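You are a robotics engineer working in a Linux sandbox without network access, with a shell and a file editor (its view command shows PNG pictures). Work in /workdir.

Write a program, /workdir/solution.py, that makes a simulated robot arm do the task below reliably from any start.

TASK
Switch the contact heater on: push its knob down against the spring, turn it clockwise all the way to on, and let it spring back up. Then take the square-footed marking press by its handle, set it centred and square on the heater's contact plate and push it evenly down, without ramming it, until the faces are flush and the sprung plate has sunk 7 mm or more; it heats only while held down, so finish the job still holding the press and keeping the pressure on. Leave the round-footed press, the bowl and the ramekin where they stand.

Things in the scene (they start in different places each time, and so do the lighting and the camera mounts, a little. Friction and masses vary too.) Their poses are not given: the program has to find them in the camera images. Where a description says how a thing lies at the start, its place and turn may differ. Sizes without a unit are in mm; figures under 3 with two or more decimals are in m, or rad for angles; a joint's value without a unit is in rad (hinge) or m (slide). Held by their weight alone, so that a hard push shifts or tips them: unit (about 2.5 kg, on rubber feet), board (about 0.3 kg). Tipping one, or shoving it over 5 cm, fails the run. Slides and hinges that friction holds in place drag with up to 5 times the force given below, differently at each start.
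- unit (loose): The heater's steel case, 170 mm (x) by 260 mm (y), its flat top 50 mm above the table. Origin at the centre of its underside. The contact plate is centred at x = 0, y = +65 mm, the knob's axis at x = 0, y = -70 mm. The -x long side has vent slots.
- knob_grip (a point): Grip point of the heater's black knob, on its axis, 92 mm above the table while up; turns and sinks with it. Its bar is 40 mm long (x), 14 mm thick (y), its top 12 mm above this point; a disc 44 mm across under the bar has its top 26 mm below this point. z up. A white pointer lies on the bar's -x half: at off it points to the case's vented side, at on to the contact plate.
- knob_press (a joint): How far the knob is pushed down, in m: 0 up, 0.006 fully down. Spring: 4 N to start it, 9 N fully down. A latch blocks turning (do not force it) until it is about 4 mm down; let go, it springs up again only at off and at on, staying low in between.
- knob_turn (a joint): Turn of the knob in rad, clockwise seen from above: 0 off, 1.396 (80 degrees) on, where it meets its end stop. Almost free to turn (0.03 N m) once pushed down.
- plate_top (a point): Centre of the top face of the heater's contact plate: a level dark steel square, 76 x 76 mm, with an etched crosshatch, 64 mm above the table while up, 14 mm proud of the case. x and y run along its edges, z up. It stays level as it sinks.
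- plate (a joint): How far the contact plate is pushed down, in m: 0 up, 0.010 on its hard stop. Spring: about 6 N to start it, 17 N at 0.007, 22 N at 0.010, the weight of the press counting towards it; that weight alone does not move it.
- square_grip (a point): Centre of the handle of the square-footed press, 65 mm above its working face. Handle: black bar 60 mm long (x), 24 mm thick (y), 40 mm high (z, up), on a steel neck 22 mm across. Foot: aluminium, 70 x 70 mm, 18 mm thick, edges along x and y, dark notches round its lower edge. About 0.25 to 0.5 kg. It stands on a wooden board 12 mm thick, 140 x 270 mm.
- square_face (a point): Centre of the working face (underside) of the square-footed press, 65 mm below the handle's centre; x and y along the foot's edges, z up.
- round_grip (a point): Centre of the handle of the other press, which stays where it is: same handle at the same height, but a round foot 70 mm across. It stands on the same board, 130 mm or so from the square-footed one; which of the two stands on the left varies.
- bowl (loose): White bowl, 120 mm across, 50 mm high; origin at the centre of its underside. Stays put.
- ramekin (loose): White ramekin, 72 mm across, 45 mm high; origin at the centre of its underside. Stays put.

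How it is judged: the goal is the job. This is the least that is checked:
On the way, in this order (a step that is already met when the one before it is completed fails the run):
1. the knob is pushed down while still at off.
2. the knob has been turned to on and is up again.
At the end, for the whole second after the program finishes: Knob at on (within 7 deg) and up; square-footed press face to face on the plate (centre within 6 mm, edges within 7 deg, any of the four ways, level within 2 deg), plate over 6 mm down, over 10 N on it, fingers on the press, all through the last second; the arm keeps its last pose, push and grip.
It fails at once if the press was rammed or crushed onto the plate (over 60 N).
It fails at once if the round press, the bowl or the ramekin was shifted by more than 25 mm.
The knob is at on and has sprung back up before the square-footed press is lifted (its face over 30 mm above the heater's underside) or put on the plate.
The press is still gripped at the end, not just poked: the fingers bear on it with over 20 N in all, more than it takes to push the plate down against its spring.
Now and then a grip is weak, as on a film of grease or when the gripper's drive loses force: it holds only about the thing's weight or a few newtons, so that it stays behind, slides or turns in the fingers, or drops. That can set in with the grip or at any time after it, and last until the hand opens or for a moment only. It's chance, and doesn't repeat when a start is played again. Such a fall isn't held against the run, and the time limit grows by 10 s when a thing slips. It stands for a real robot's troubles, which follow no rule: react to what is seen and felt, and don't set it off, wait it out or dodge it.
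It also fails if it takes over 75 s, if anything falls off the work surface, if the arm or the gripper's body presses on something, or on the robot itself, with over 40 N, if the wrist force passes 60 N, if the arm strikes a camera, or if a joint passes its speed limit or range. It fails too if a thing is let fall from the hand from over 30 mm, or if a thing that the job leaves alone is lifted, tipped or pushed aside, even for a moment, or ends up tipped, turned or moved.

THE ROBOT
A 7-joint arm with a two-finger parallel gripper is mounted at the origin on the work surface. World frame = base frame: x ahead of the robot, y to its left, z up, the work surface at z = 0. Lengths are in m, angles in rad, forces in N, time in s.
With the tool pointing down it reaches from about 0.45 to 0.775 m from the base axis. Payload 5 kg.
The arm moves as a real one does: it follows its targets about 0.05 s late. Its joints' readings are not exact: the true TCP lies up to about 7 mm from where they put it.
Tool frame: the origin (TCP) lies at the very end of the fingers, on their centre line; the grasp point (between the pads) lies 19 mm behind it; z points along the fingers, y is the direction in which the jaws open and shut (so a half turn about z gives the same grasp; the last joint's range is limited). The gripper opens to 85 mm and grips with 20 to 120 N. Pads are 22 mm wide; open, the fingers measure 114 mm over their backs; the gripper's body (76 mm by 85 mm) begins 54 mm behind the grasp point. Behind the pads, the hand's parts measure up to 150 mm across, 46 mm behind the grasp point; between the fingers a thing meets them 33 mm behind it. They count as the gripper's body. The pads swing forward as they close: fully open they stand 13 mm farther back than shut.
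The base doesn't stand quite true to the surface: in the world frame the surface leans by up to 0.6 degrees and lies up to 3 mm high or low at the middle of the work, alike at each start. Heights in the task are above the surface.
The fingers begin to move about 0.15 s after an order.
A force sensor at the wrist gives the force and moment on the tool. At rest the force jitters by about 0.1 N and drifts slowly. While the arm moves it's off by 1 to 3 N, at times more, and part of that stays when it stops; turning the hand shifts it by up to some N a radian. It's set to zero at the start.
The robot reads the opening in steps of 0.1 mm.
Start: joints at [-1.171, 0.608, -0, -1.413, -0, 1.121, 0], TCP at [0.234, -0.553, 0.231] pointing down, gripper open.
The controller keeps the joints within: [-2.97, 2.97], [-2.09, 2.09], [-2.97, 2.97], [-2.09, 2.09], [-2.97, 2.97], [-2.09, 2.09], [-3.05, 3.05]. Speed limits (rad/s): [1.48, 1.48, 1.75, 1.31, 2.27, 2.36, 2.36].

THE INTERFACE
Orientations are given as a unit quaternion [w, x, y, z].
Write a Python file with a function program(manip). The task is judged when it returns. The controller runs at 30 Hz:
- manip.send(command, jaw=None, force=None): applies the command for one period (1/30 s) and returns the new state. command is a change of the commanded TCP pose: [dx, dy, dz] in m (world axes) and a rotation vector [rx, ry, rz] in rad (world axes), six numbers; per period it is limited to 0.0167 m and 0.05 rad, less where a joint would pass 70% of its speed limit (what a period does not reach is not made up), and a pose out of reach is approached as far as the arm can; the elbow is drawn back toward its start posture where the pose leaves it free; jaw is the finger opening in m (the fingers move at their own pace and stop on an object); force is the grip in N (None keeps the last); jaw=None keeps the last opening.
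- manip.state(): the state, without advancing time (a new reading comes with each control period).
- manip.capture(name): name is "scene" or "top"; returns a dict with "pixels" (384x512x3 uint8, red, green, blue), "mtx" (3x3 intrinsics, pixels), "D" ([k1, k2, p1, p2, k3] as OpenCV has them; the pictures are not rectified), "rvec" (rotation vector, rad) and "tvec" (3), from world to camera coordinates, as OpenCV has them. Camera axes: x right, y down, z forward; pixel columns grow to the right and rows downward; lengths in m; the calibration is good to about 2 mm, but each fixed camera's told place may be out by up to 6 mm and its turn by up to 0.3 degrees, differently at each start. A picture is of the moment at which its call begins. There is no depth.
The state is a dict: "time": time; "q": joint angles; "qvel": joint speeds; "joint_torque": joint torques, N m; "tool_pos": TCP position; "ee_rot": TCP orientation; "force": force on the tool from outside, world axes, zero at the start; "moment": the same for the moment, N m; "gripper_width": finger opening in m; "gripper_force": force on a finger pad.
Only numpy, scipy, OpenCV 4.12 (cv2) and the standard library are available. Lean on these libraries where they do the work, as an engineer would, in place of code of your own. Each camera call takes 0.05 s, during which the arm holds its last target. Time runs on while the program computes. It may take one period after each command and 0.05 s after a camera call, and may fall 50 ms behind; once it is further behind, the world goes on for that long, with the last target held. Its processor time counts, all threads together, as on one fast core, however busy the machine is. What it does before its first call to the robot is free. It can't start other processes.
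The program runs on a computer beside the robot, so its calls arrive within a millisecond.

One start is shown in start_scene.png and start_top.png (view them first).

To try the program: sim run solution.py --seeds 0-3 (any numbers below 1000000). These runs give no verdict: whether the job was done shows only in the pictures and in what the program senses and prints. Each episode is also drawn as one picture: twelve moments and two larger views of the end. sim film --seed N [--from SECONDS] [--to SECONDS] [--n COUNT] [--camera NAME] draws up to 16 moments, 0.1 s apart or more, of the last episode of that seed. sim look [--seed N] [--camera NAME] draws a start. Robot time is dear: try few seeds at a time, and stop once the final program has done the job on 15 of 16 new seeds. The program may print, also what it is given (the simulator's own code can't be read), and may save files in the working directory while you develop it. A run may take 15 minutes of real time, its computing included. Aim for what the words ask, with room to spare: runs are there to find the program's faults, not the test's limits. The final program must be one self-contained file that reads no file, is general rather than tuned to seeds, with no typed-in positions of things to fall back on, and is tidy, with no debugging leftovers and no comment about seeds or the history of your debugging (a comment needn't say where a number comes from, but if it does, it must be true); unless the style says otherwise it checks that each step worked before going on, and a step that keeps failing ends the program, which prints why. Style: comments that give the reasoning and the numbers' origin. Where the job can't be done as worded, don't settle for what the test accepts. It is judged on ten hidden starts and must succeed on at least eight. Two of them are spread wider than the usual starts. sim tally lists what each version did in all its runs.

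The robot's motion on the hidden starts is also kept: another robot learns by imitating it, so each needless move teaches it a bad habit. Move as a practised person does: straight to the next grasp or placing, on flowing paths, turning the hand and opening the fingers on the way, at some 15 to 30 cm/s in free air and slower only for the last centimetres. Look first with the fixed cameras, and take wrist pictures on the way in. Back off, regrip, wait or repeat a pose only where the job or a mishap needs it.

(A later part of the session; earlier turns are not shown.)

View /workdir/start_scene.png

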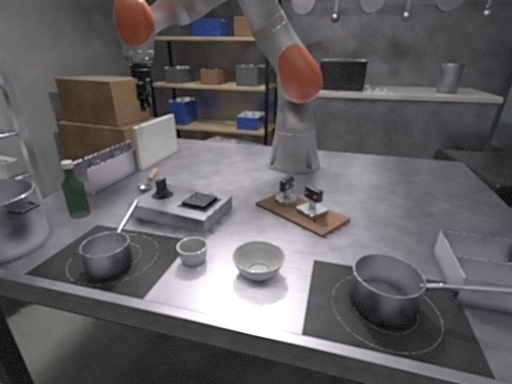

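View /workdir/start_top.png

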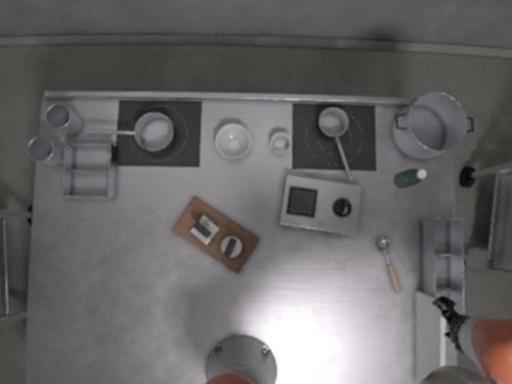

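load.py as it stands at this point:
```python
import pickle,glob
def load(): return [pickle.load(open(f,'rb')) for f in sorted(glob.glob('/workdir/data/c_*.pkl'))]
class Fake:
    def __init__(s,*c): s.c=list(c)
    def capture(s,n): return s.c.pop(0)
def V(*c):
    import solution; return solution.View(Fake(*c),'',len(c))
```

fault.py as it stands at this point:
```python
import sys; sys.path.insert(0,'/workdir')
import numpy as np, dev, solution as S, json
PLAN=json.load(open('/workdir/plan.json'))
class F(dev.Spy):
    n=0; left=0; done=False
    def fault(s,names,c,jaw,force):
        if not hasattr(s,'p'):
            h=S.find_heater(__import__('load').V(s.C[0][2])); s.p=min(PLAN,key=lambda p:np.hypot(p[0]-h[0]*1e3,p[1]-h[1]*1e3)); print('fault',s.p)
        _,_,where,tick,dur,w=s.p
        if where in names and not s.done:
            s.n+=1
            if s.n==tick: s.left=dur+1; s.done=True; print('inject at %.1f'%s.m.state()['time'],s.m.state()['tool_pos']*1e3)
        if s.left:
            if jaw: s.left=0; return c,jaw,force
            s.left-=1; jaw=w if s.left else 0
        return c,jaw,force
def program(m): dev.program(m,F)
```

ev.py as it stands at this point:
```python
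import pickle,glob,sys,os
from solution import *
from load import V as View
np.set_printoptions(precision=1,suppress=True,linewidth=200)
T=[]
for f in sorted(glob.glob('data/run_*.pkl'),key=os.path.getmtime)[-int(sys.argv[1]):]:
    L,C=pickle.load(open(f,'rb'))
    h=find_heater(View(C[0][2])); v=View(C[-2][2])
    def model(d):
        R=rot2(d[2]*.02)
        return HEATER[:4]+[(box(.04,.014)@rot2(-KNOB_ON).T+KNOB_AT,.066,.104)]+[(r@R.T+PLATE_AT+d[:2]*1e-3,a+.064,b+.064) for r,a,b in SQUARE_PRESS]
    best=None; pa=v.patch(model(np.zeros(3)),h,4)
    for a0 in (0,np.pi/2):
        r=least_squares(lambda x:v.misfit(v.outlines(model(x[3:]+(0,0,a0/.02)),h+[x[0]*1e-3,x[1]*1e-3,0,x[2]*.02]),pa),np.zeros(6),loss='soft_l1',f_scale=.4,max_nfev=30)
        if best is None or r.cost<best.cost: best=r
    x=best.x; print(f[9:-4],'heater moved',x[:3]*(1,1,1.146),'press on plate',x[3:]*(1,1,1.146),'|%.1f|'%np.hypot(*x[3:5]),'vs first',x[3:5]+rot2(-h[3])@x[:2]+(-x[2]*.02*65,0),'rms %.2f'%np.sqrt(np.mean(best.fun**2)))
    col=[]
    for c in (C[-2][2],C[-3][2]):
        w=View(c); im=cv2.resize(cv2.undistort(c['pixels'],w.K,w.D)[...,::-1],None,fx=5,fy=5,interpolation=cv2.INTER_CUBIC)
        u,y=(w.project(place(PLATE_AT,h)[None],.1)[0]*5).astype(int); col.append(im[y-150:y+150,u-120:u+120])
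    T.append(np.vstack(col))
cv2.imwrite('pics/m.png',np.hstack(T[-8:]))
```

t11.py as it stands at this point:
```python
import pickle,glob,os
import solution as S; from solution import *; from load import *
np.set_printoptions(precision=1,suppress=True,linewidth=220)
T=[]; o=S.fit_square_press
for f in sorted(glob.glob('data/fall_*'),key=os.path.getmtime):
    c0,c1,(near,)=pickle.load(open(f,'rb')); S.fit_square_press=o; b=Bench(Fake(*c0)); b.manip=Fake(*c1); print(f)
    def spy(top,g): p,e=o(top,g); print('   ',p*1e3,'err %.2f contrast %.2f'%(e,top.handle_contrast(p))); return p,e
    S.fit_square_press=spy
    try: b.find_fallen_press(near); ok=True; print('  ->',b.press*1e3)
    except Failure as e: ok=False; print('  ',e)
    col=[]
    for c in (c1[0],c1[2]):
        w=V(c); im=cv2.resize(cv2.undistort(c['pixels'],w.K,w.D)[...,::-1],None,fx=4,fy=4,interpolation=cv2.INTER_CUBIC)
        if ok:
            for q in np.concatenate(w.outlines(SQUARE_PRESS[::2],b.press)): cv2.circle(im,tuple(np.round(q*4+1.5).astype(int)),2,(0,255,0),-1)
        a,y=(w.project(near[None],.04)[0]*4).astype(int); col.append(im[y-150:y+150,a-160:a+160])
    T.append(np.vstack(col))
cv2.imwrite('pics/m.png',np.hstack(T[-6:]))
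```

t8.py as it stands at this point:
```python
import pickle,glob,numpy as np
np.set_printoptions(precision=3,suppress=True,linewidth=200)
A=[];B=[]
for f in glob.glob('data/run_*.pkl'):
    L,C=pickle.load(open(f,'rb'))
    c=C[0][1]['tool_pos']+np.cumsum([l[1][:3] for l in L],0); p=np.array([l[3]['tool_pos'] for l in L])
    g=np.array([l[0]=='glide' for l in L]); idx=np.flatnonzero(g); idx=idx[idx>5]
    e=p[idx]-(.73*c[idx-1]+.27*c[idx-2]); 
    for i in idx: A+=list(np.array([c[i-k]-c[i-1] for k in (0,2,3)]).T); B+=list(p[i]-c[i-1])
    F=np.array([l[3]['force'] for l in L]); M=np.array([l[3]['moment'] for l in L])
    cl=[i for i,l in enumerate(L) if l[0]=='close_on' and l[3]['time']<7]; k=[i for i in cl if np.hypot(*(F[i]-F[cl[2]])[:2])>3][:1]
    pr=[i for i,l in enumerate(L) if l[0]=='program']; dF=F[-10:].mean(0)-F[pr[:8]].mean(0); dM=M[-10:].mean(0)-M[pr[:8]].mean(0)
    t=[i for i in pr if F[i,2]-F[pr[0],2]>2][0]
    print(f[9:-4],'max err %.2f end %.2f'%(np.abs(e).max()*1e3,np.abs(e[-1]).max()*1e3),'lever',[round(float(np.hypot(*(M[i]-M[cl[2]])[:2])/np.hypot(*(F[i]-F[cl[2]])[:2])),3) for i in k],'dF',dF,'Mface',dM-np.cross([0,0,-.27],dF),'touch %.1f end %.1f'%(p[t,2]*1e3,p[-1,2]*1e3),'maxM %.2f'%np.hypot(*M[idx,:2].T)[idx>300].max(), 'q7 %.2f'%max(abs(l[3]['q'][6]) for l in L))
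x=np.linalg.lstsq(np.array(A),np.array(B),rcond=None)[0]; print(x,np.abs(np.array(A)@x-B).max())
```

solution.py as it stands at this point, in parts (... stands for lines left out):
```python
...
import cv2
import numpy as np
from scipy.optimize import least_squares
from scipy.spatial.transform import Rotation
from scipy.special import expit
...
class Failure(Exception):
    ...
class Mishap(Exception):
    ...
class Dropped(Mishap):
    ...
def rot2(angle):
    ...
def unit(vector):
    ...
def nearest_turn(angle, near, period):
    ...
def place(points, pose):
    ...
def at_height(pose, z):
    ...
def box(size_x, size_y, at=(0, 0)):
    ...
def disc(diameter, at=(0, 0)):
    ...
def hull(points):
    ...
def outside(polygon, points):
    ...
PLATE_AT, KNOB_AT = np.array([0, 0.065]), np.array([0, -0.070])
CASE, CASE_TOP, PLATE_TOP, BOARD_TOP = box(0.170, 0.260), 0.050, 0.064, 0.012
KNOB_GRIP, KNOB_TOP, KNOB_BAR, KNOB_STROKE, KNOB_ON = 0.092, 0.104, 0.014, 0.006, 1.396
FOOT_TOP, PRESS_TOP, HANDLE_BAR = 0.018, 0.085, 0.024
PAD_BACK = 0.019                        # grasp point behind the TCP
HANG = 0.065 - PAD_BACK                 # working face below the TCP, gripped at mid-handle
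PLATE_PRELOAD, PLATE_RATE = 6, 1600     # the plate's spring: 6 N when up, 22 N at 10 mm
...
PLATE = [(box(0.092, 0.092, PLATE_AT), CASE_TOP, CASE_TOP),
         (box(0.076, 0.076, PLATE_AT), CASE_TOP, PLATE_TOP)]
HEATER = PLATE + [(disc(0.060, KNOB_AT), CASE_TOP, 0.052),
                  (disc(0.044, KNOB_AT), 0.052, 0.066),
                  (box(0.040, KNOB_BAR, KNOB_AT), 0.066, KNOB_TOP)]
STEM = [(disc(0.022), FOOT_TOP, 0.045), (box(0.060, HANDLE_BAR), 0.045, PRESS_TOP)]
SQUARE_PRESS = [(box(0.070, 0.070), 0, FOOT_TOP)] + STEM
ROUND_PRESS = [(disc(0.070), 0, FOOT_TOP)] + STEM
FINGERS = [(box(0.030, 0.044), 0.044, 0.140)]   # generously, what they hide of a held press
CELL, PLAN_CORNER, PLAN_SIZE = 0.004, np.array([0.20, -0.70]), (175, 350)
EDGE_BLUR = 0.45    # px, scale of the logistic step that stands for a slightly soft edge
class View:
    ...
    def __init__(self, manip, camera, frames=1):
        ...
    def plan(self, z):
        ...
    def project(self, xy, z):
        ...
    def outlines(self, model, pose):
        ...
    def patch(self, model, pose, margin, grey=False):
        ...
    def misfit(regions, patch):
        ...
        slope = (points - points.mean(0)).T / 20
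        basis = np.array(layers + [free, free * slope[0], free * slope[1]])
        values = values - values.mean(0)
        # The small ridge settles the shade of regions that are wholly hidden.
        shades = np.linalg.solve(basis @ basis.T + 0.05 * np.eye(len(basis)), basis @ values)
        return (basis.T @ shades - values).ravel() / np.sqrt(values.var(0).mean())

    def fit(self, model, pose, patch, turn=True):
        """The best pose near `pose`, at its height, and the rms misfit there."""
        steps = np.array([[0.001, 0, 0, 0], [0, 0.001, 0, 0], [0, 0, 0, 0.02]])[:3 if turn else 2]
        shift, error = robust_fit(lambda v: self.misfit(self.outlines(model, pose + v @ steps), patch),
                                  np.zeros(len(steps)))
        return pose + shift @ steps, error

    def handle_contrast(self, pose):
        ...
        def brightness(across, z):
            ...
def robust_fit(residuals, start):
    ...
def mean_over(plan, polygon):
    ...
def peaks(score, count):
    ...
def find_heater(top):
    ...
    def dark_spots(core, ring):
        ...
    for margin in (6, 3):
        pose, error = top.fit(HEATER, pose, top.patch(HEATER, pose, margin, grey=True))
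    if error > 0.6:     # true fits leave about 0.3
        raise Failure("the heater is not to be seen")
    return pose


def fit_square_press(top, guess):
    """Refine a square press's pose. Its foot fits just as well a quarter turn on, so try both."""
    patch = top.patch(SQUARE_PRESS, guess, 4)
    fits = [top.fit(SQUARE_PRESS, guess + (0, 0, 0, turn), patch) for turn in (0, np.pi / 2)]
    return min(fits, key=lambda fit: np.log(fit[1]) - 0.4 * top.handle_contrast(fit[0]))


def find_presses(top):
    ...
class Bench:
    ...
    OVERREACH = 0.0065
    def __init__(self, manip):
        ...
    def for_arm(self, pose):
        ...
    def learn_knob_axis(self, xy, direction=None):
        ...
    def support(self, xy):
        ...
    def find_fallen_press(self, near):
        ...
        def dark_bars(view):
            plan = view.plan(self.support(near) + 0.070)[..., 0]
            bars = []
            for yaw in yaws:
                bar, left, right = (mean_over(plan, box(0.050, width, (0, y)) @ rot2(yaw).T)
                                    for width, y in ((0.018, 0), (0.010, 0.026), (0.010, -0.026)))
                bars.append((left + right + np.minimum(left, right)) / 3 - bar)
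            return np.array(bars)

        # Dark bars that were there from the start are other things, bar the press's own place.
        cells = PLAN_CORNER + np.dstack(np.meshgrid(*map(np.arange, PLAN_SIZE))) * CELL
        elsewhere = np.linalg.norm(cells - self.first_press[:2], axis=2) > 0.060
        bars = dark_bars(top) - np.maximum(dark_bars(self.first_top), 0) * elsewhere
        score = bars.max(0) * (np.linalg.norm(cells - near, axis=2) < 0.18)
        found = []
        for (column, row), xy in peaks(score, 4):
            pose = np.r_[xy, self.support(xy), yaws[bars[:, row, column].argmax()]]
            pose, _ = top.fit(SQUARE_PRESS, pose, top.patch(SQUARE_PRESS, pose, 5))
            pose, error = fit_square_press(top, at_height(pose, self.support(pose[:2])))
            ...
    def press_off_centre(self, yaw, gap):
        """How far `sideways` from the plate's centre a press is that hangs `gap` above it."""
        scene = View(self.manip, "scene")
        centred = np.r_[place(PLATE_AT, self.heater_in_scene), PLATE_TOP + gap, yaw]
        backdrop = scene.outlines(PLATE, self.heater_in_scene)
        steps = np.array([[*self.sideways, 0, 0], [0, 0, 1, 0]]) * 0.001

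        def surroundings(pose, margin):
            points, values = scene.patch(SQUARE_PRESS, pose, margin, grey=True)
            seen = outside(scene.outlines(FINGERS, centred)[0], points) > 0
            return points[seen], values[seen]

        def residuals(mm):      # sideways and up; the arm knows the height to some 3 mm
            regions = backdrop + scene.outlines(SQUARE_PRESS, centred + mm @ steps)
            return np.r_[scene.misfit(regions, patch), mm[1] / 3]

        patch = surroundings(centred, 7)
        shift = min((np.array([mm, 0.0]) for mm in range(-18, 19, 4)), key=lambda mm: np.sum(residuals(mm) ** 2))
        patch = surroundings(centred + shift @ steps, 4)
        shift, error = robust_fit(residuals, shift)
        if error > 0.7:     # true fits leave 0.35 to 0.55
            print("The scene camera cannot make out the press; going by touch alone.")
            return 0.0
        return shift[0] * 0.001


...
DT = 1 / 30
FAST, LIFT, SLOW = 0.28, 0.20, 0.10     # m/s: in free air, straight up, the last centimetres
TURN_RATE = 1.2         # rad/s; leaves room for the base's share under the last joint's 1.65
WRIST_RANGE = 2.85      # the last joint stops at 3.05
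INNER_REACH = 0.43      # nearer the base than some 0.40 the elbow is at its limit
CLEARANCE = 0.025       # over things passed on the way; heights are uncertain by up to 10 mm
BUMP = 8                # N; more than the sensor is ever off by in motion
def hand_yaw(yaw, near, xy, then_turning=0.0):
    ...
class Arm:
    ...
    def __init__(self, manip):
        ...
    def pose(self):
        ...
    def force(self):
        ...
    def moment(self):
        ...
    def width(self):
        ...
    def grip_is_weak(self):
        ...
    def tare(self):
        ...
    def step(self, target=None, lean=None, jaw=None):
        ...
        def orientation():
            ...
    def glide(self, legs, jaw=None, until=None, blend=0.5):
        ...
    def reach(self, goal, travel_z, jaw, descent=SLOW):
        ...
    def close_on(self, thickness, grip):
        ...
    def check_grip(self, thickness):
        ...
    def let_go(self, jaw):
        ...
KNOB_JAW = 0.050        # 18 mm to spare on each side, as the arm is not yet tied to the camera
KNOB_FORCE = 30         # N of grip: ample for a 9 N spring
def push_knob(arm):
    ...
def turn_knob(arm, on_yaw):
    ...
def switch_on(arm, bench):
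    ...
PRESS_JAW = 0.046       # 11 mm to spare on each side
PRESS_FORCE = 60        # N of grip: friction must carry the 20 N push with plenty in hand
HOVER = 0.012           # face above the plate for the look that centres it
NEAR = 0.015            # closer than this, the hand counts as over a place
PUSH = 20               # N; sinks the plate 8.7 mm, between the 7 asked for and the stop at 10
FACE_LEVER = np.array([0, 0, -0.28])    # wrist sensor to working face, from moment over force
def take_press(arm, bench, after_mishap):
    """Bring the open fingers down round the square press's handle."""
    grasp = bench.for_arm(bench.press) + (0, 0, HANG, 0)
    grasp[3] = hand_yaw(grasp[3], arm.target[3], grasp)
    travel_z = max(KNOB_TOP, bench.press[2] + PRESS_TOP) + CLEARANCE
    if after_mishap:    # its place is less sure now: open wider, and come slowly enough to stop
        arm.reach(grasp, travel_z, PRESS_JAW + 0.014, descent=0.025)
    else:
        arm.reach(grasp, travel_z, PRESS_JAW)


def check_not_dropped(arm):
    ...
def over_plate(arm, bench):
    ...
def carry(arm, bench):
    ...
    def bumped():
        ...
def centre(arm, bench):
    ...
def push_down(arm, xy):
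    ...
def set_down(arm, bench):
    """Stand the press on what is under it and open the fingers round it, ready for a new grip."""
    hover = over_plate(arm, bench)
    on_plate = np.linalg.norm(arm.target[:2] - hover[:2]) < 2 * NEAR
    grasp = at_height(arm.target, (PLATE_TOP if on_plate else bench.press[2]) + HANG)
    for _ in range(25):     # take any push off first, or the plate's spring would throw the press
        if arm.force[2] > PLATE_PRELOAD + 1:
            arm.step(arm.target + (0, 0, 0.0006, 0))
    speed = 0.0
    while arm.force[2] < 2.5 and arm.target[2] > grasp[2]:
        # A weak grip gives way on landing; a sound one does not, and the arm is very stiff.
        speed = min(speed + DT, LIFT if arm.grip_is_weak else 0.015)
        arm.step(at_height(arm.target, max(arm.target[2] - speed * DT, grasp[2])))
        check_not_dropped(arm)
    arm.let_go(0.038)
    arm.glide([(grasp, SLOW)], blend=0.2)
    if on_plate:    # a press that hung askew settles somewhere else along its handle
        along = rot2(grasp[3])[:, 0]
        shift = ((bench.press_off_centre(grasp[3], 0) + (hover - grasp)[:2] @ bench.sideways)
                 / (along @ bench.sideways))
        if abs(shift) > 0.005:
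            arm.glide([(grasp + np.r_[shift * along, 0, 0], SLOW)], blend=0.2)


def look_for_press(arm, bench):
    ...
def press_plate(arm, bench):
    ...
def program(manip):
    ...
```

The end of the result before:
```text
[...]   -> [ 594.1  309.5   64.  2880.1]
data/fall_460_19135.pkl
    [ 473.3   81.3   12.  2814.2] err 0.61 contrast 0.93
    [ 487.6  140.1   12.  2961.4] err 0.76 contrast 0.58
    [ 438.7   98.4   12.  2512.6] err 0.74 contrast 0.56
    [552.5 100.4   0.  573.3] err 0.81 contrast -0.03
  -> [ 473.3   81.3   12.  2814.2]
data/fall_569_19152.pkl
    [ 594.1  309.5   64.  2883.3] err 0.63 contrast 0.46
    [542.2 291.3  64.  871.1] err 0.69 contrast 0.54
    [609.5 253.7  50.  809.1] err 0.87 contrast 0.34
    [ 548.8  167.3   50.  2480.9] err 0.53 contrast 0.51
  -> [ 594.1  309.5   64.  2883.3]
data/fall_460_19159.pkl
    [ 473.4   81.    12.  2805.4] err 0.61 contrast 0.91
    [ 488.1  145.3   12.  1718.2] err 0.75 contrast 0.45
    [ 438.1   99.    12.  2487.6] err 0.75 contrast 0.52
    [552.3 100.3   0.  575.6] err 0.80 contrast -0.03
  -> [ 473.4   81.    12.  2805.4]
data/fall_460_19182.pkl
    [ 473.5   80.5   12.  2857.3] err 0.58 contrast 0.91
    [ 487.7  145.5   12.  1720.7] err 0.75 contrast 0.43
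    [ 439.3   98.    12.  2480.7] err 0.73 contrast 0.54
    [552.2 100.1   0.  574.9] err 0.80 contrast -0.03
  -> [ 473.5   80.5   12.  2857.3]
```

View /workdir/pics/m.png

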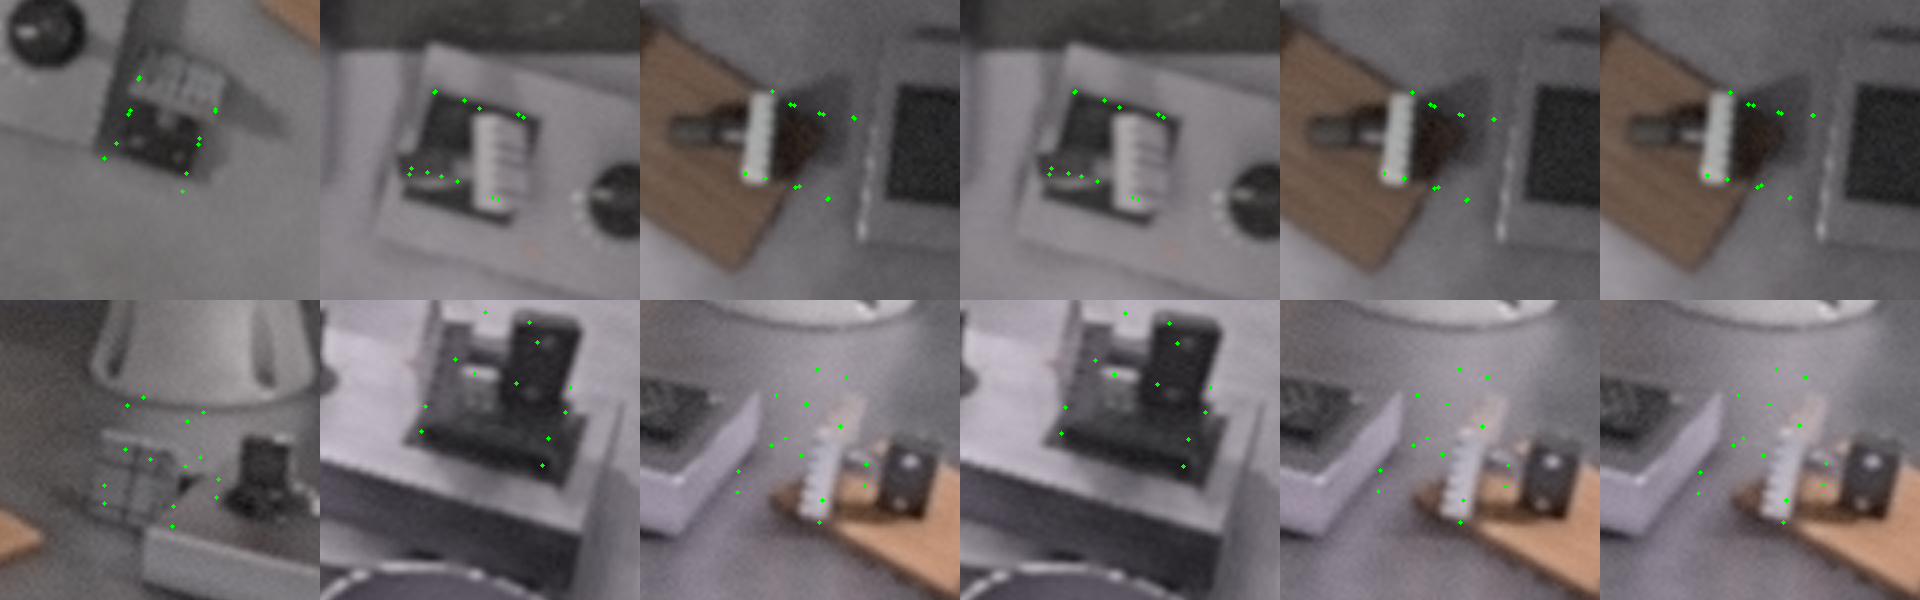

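```bash
cd /workdir; cat > t12.py <<'E'
import pickle,glob,os
import solution as S; from solution import *; from load import *
np.set_printoptions(precision=2,suppress=True,linewidth=220)
def stat(b,top,sc,p):
    q=p+(b.heater_in_scene-b.heater); r,e=sc.fit(SQUARE_PRESS,q,sc.patch(SQUARE_PRESS,q,4,True),False)
    pts,val=sc.patch(STEM[1:],r,3); d=outside(sc.outlines(STEM[1:],r)[0],pts)
    et=top.fit(SQUARE_PRESS,p,top.patch(SQUARE_PRESS,p,2,True))[1]
    return np.array([e,np.linalg.norm(r-q)*1e3,np.median(val[d>1,0])-np.median(val[d<-1,0]),et])
seen=set()
for f in sorted(glob.glob('data/fall_*'),key=os.path.getmtime)[:10]:
    c0,c1,(near,)=pickle.load(open(f,'rb')); b=Bench(Fake(*c0)); b.manip=Fake(*c1)
    try: b.find_fallen_press(near); print(f,stat(b,V(*c1[:2]),V(*c1[2:]),b.press))
    except Failure: pass
for f in sorted(glob.glob('data/run_*'),key=os.path.getmtime)[8:]:
    L,C=pickle.load(open(f,'rb')); c=[x[2] for x in C]
    if len(C)<7 or C[1][0]!='top' or not any(l[0]=='push_down' for l in L): continue
    b=Bench(Fake(*c[:4])); s0=stat(b,V(*c[:2]),V(*c[2:4]),b.press); b.manip=Fake(c[-2],c[-2],c[-1],c[-1])
    try: b.find_fallen_press(b.plate[:2]+.02); print(f,'board',s0,'plate',stat(b,V(c[-2]),V(c[-1]),b.press),(b.press-b.plate)[:3]*1e3)
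    except Failure: print(f,'board',s0,'not found on plate')
E
OMP_NUM_THREADS=1 python3 t12.py
```

```text
data/fall_453_19000.pkl [ 0.8   6.42 -0.04  0.6 ]
data/fall_491_19012.pkl [ 0.6  14.1   0.22  0.51]
data/fall_453_19024.pkl [ 0.82  6.23 -0.04  0.61]
data/fall_569_19044.pkl [ 0.52 14.88  0.85  0.56]
data/fall_453_19047.pkl [ 0.8   6.63 -0.04  0.61]
data/fall_460_19064.pkl [ 0.57 16.75 -0.05  0.61]
data/fall_569_19067.pkl [ 0.52 15.27  0.84  0.56]
data/fall_453_19070.pkl [ 0.8   6.28 -0.03  0.61]
data/fall_460_19088.pkl [ 0.66 16.77 -0.05  0.59]
data/run_568_-128.pkl board [0.59 2.54 0.47 0.6 ] not found on plate
data/run_537_-182.pkl board [0.69 9.98 0.47 0.6 ] plate [0.46 8.72 0.55 0.28] [-0.36  1.82  0.  ]
data/run_523_210.pkl board [0.71 4.11 0.43 0.36] plate [0.62 7.59 0.4  0.47] [ 0.04 -2.31  0.  ]
data/run_572_196.pkl board [0.69 8.42 0.12 0.37] plate [0.46 3.79 0.84 0.55] [-1.72 -2.05  0.  ]
data/run_483_301.pkl board [0.43 3.58 1.02 0.38] plate [ 0.5  14.95  1.05  0.47] [ 0.6  -7.63  0.  ]
data/run_588_-196.pkl board [0.53 2.13 0.8  0.59] not found on plate
data/run_631_-269.pkl board [0.64 6.45 0.43 0.51] plate [0.61 9.11 0.66 0.3 ] [-1.95  3.59  0.  ]
data/run_527_-180.pkl board [0.55 0.48 0.18 0.32] plate [0.55 9.97 0.5  0.3 ] [0.55 3.64 0.  ]
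data/run_491_-299.pkl board [0.49 4.06 0.47 0.61] plate [ 0.61 10.81  0.29  0.35] [0.18 3.19 0.  ]
```

```bash
cd /workdir; cat > t13.py <<'E'
import pickle,glob,os,sys
import solution as S; from solution import *; from load import *
np.set_printoptions(precision=1,suppress=True,linewidth=220)
o=S.fit_square_press
for f in sorted(glob.glob('data/run_*'),key=os.path.getmtime)[8:]:
    L,C=pickle.load(open(f,'rb')); c=[x[2] for x in C]
    if len(C)<7 or C[1][0]!='top' or not any(l[0]=='push_down' for l in L): continue
    S.fit_square_press=o; b=Bench(Fake(*c[:4])); b.manip=Fake(c[-2],c[-2]); R=[]
    def spy(top,g,*a): p,e=o(top,g,*a); R.append('%s e%.2f c%.2f'%((p-b.plate)[:3]*1e3,e,top.handle_contrast(p))); return p,e
    S.fit_square_press=spy
    try: b.find_fallen_press(b.plate[:2]+.02); r=(b.press-b.plate)[:3]*1e3,np.degrees(b.press[3]-b.plate[3])%180
    except Failure: r='NONE'
    print(f[9:-4],r,R[:2])
E
OMP_NUM_THREADS=1 python3 t13.py
```

```text
568_-128 NONE ['[ 0.4 -3.9  0. ] e0.65 c0.71', '[-42.8 -10.7 -14. ] e0.77 c0.64']
537_-182 (array([-0.4,  1.8,  0. ]), np.float64(90.89925233904724)) ['[-0.4  1.8  0. ] e0.56 c0.76', '[-41.3  18.8 -14. ] e0.76 c0.49']
523_210 (array([ 0. , -2.3,  0. ]), np.float64(89.1365264526767)) ['[ -1.7 -57.1 -14. ] e0.65 c0.75', '[ 0.  -2.3  0. ] e0.56 c0.74']
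572_196 (array([-1.7, -2.1,  0. ]), np.float64(93.88905615486571)) ['[-16.8 -57.3 -14. ] e0.66 c0.71', '[-1.7 -2.1  0. ] e0.58 c0.66']
483_301 (array([ 0.6, -7.6,  0. ]), np.float64(88.4103849180122)) ['[-21.2 -58.8 -14. ] e0.69 c0.78', '[ 0.6 -7.6  0. ] e0.64 c0.85']
588_-196 NONE ['[-45.5  16.2 -14. ] e0.74 c0.57', '[0.3 2.4 0. ] e0.65 c0.63']
631_-269 (array([-1.9,  3.6,  0. ]), np.float64(90.39530244944721)) ['[-1.9  3.6  0. ] e0.58 c0.84', '[-46.9   8.3 -14. ] e0.76 c0.68']
527_-180 (array([0.6, 3.6, 0. ]), np.float64(91.06814059063349)) ['[0.6 3.6 0. ] e0.51 c0.94', '[-42.4  11.2 -14. ] e0.65 c0.55']
491_-299 (array([0.2, 3.2, 0. ]), np.float64(88.57554259552026)) ['[0.2 3.2 0. ] e0.56 c0.80', '[-40.5  21.1 -14. ] e0.81 c0.59']
```

```bash
cd /workdir; python3 - <<'E'
s=open('solution.py').read()
def rep(a,b):
    global s
    assert s.count(a)==1,a
    s=s.replace(a,b)
rep('''    def fit(self, model, pose, patch, turn=True):
        """The best pose near `pose`, at its height, and the rms misfit there."""''','''    def fit(self, model, pose, patch, turn=True, backdrop=()):
        """The best pose near `pose`, at its height, and the rms misfit there.

        `backdrop` holds the outlines of known things that lie behind the model.
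        """''')
rep('''        shift, error = robust_fit(lambda v: self.misfit(self.outlines(model, pose + v @ steps), patch),
                                  np.zeros(len(steps)))''','''        shift, error = robust_fit(
            lambda v: self.misfit([*backdrop, *self.outlines(model, pose + v @ steps)], patch),
            np.zeros(len(steps)))''')
rep('def fit_square_press(top, guess):','def fit_square_press(top, guess, backdrop=()):')
rep('''    fits = [top.fit(SQUARE_PRESS, guess + (0, 0, 0, turn), patch) for turn in (0, np.pi / 2)]''','''    fits = [top.fit(SQUARE_PRESS, guess + (0, 0, 0, turn), patch, backdrop=backdrop)
            for turn in (0, np.pi / 2)]''')
rep('''            pose, _ = top.fit(SQUARE_PRESS, pose, top.patch(SQUARE_PRESS, pose, 5))
            pose, error = fit_square_press(top, at_height(pose, self.support(pose[:2])))''','''            backdrop = top.outlines(PLATE, self.heater) if pose[2] == PLATE_TOP else ()
            pose, _ = top.fit(SQUARE_PRESS, pose, top.patch(SQUARE_PRESS, pose, 5), backdrop=backdrop)
            pose, error = fit_square_press(top, at_height(pose, self.support(pose[:2])), backdrop)''')
rep('LIFT if arm.grip_is_weak else 0.015)','0.05 if arm.grip_is_weak else 0.015)')
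rep('''    if after_mishap:    # its place is less sure now: open wider, and come slowly enough to stop
        arm.reach(grasp, travel_z, PRESS_JAW + 0.014, descent=0.025)
    else:
        arm.reach(grasp, travel_z, PRESS_JAW)
''','''    if not after_mishap:
        arm.reach(grasp, travel_z, PRESS_JAW)
        return
    # Its place is less sure now, and from above a press on its side can pass for a standing
    # one. So open wider and come down slowly enough to stop on it.
    try:
        arm.reach(grasp, travel_z, PRESS_JAW + 0.014, descent=0.025)
    except Mishap:
        raise Failure("the press is not standing as it seemed to; it has probably toppled") from None
''')
open('solution.py','w').write(s)
E
OMP_NUM_THREADS=1 python3 t13.py
cat > plan.json <<'E'
[[469,219,"carry",9,3,0.026],[589,-178,"push_down",3,8,0.026],[452,190,"push_knob",6,10,0.018],[491,-299,"turn_knob",40,14,0.022],[569,249,"carry",74,8,0.03],[460,-105,"carry",35,8,0.03]]
E
sim run fault.py --seeds 0-5 | grep -v -e printed -e drawn;  OMP_NUM_THREADS=1 python3 ev.py 6
```

```text
568_-128 (array([ 1.1, -0.7,  0. ]), np.float64(91.14253832422332)) ['[ 1.1 -0.7  0. ] e0.41 c0.69', '[-42.8 -10.7 -14. ] e0.77 c0.64']
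537_-182 (array([0. , 2.2, 0. ]), np.float64(91.09176842863772)) ['[0.  2.2 0. ] e0.30 c0.76', '[-41.3  18.8 -14. ] e0.76 c0.49']
523_210 (array([ 1.3, -0.3,  0. ]), np.float64(89.30713058029708)) ['[ -1.7 -57.1 -14. ] e0.65 c0.75', '[ 1.3 -0.3  0. ] e0.40 c0.72']
572_196 (array([-1.5, -3.3,  0. ]), np.float64(95.66301038187099)) ['[-16.8 -57.3 -14. ] e0.66 c0.71', '[-1.5 -3.3  0. ] e0.52 c0.67']
483_301 (array([-0.8,  0.2,  0. ]), np.float64(89.84946080749862)) ['[-21.2 -58.8 -14. ] e0.69 c0.78', '[-0.8  0.2  0. ] e0.37 c0.88']
588_-196 (array([0.6, 2.2, 0. ]), np.float64(89.94679508797132)) ['[-45.5  16.2 -14. ] e0.74 c0.57', '[0.6 2.2 0. ] e0.37 c0.64']
631_-269 (array([-0.7, -0.8,  0. ]), np.float64(90.78565046067472)) ['[-0.7 -0.8  0. ] e0.32 c0.84', '[-46.9   8.3 -14. ] e0.76 c0.68']
527_-180 (array([0.4, 2.2, 0. ]), np.float64(91.16755452117154)) ['[0.4 2.2 0. ] e0.33 c0.94', '[-42.4  11.2 -14. ] e0.65 c0.55']
491_-299 (array([0.7, 2.1, 0. ]), np.float64(88.16716179464595)) ['[0.7 2.1 0. ] e0.34 c0.80', '[-40.5  21.1 -14. ] e0.81 c0.59']
seed 0: ran (24.22 s, 0.52 s of it while the program computed)
  peaks (forces smoothed over 0.04 s; joint_speed as a share of its limit): {'wrist_N': 24.51, 'joint_speed': 0.62}
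    fault [469, 219, 'carry', 9, 3, 0.026]
    Press: the grip is weak.
    inject at 13.9 [ 651.2 -147.5   59.1]
    Press: the grip is weak.
    t 18.9 look -2.8
    Done: holding the press down with 20 N.
    key 469_220 T 20.5 offset [-4.9 -2.8] lean [0.6 0.5] F [-3.1 -0.4 19.7] cop [ 1.6 -3.3] z 103.0
seed 1: ran (21.36 s, 0.42 s of it while the program computed)
  peaks (forces smoothed over 0.04 s; joint_speed as a share of its limit): {'wrist_N': 19.58, 'joint_speed': 0.48}
    fault [589, -178, 'push_down', 3, 8, 0.026]
    t 13.9 look -2.0
    inject at 14.0 [ 569.7 -125.9  121.8]
    Press: it hangs low in the fingers.
    t 14.7 look -0.9
    t 16.0 look -1.5
    Done: holding the press down with 20 N.
    key 589_-178 T 17.5 offset [  3.8 -11.1] lean [-0.2  0.4] F [-3.6  0.5 19.9] cop [-2.6 -4.6] z 101.6
seed 2: ran (22.12 s, 0.52 s of it while the program computed)
  peaks (forces smoothed over 0.04 s; joint_speed as a share of its limit): {'wrist_N': 23.42, 'joint_speed': 0.54}
    fault [452, 190, 'push_knob', 6, 10, 0.018]
    inject at 5.6 [429.  117.5  75.2]
    Knob: the grip is weak.
    t 16.8 look 3.7
    Done: holding the press down with 20 N.
    key 453_190 T 18.4 offset [-5.4 -2.1] lean [-0.4  0.5] F [-3.3 -1.5 20.1] cop [ 1.4 -0.5] z 101.5
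seed 3: ran (21.74 s, 0.51 s of it while the program computed)
  peaks (forces smoothed over 0.04 s; joint_speed as a share of its limit): {'wrist_N': 20.57, 'joint_speed': 0.47}
    fault [491, -299, 'turn_knob', 40, 14, 0.022]
    inject at 6.0 [ 489.  -362.5   71.1]
    Knob: the grip is weak.
    Press: the grip is weak.
    t 16.4 look 1.1
    Done: holding the press down with 20 N.
    key 491_-299 T 18.0 offset [-0.2  3. ] lean [-0.7  0.8] F [-3.5  0.4 19.8] cop [-2.4 -1.6] z 101.6
seed 4: ran (22.87 s, 0.62 s of it while the program computed)
  peaks (forces smoothed over 0.04 s; joint_speed as a share of its limit): {'wrist_N': 21.76, 'joint_speed': 0.7}
    fault [569, 249, 'carry', 74, 8, 0.03]
    inject at 14.9 [583.3 309.1 157.4]
    Press: it hangs low in the fingers.
    t 16.0 look 0.5
    t 17.4 look 0.7
    Done: holding the press down with 20 N.
    key 569_249 T 18.9 offset [ 3.2 -0.3] lean [0.3 0.3] F [-3.9 -1.3 19.8] cop [-1.1 -5.1] z 101.5
seed 5: ran (23.03 s, 1.38 s of it while the program computed)
  peaks (forces smoothed over 0.04 s; joint_speed as a share of its limit): {'wrist_N': 47.75, 'joint_speed': 0.61}
    fault [460, -105, 'carry', 35, 8, 0.03]
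    inject at 12.3 [457.7  43.8 134.9]
    Press: it slipped out of the fingers.
    t 16.1 fallen at [ 468.8   82.3   12.  2744.8]
    Stopped: the press is not standing as it seemed to; it has probably toppled.
    key 460_-105 T 19.8 offset [ 0.9 -1.8] lean [0. 0.] F [ 0.4 -0.1  2. ] cop [ 3.  62.2] z 128.4
6 run
453_190 heater moved [-0.1 -2.   0.3] press on plate [-0.6  4.1  0.5] |4.1| vs first [-0.5  2.1] rms 0.37
491_-299 heater moved [-0.  -0.7  0.4] press on plate [1.5 2.8 0.1] |3.2| vs first [1.  2.1] rms 0.35
589_-178 heater moved [ 0.3 -0.5 -0.3] press on plate [-1.5  1.6  0.6] |2.2| vs first [-1.  1.] rms 0.28
469_220 heater moved [ 0.4 -1.8 -0.3] press on plate [-2.7  2.1  1.6] |3.5| vs first [-1.5  0.5] rms 0.43
569_249 heater moved [ 0.1 -0.  -0.5] press on plate [-1.5 -0.9  2. ] |1.8| vs first [-0.9 -0.9] rms 0.26
460_-105 heater moved [-0.1 -0.1 -0.1] press on plate [ 0.1 -2.1  0.3] |2.1| vs first [ 0.2 -2.3] rms 0.29
```

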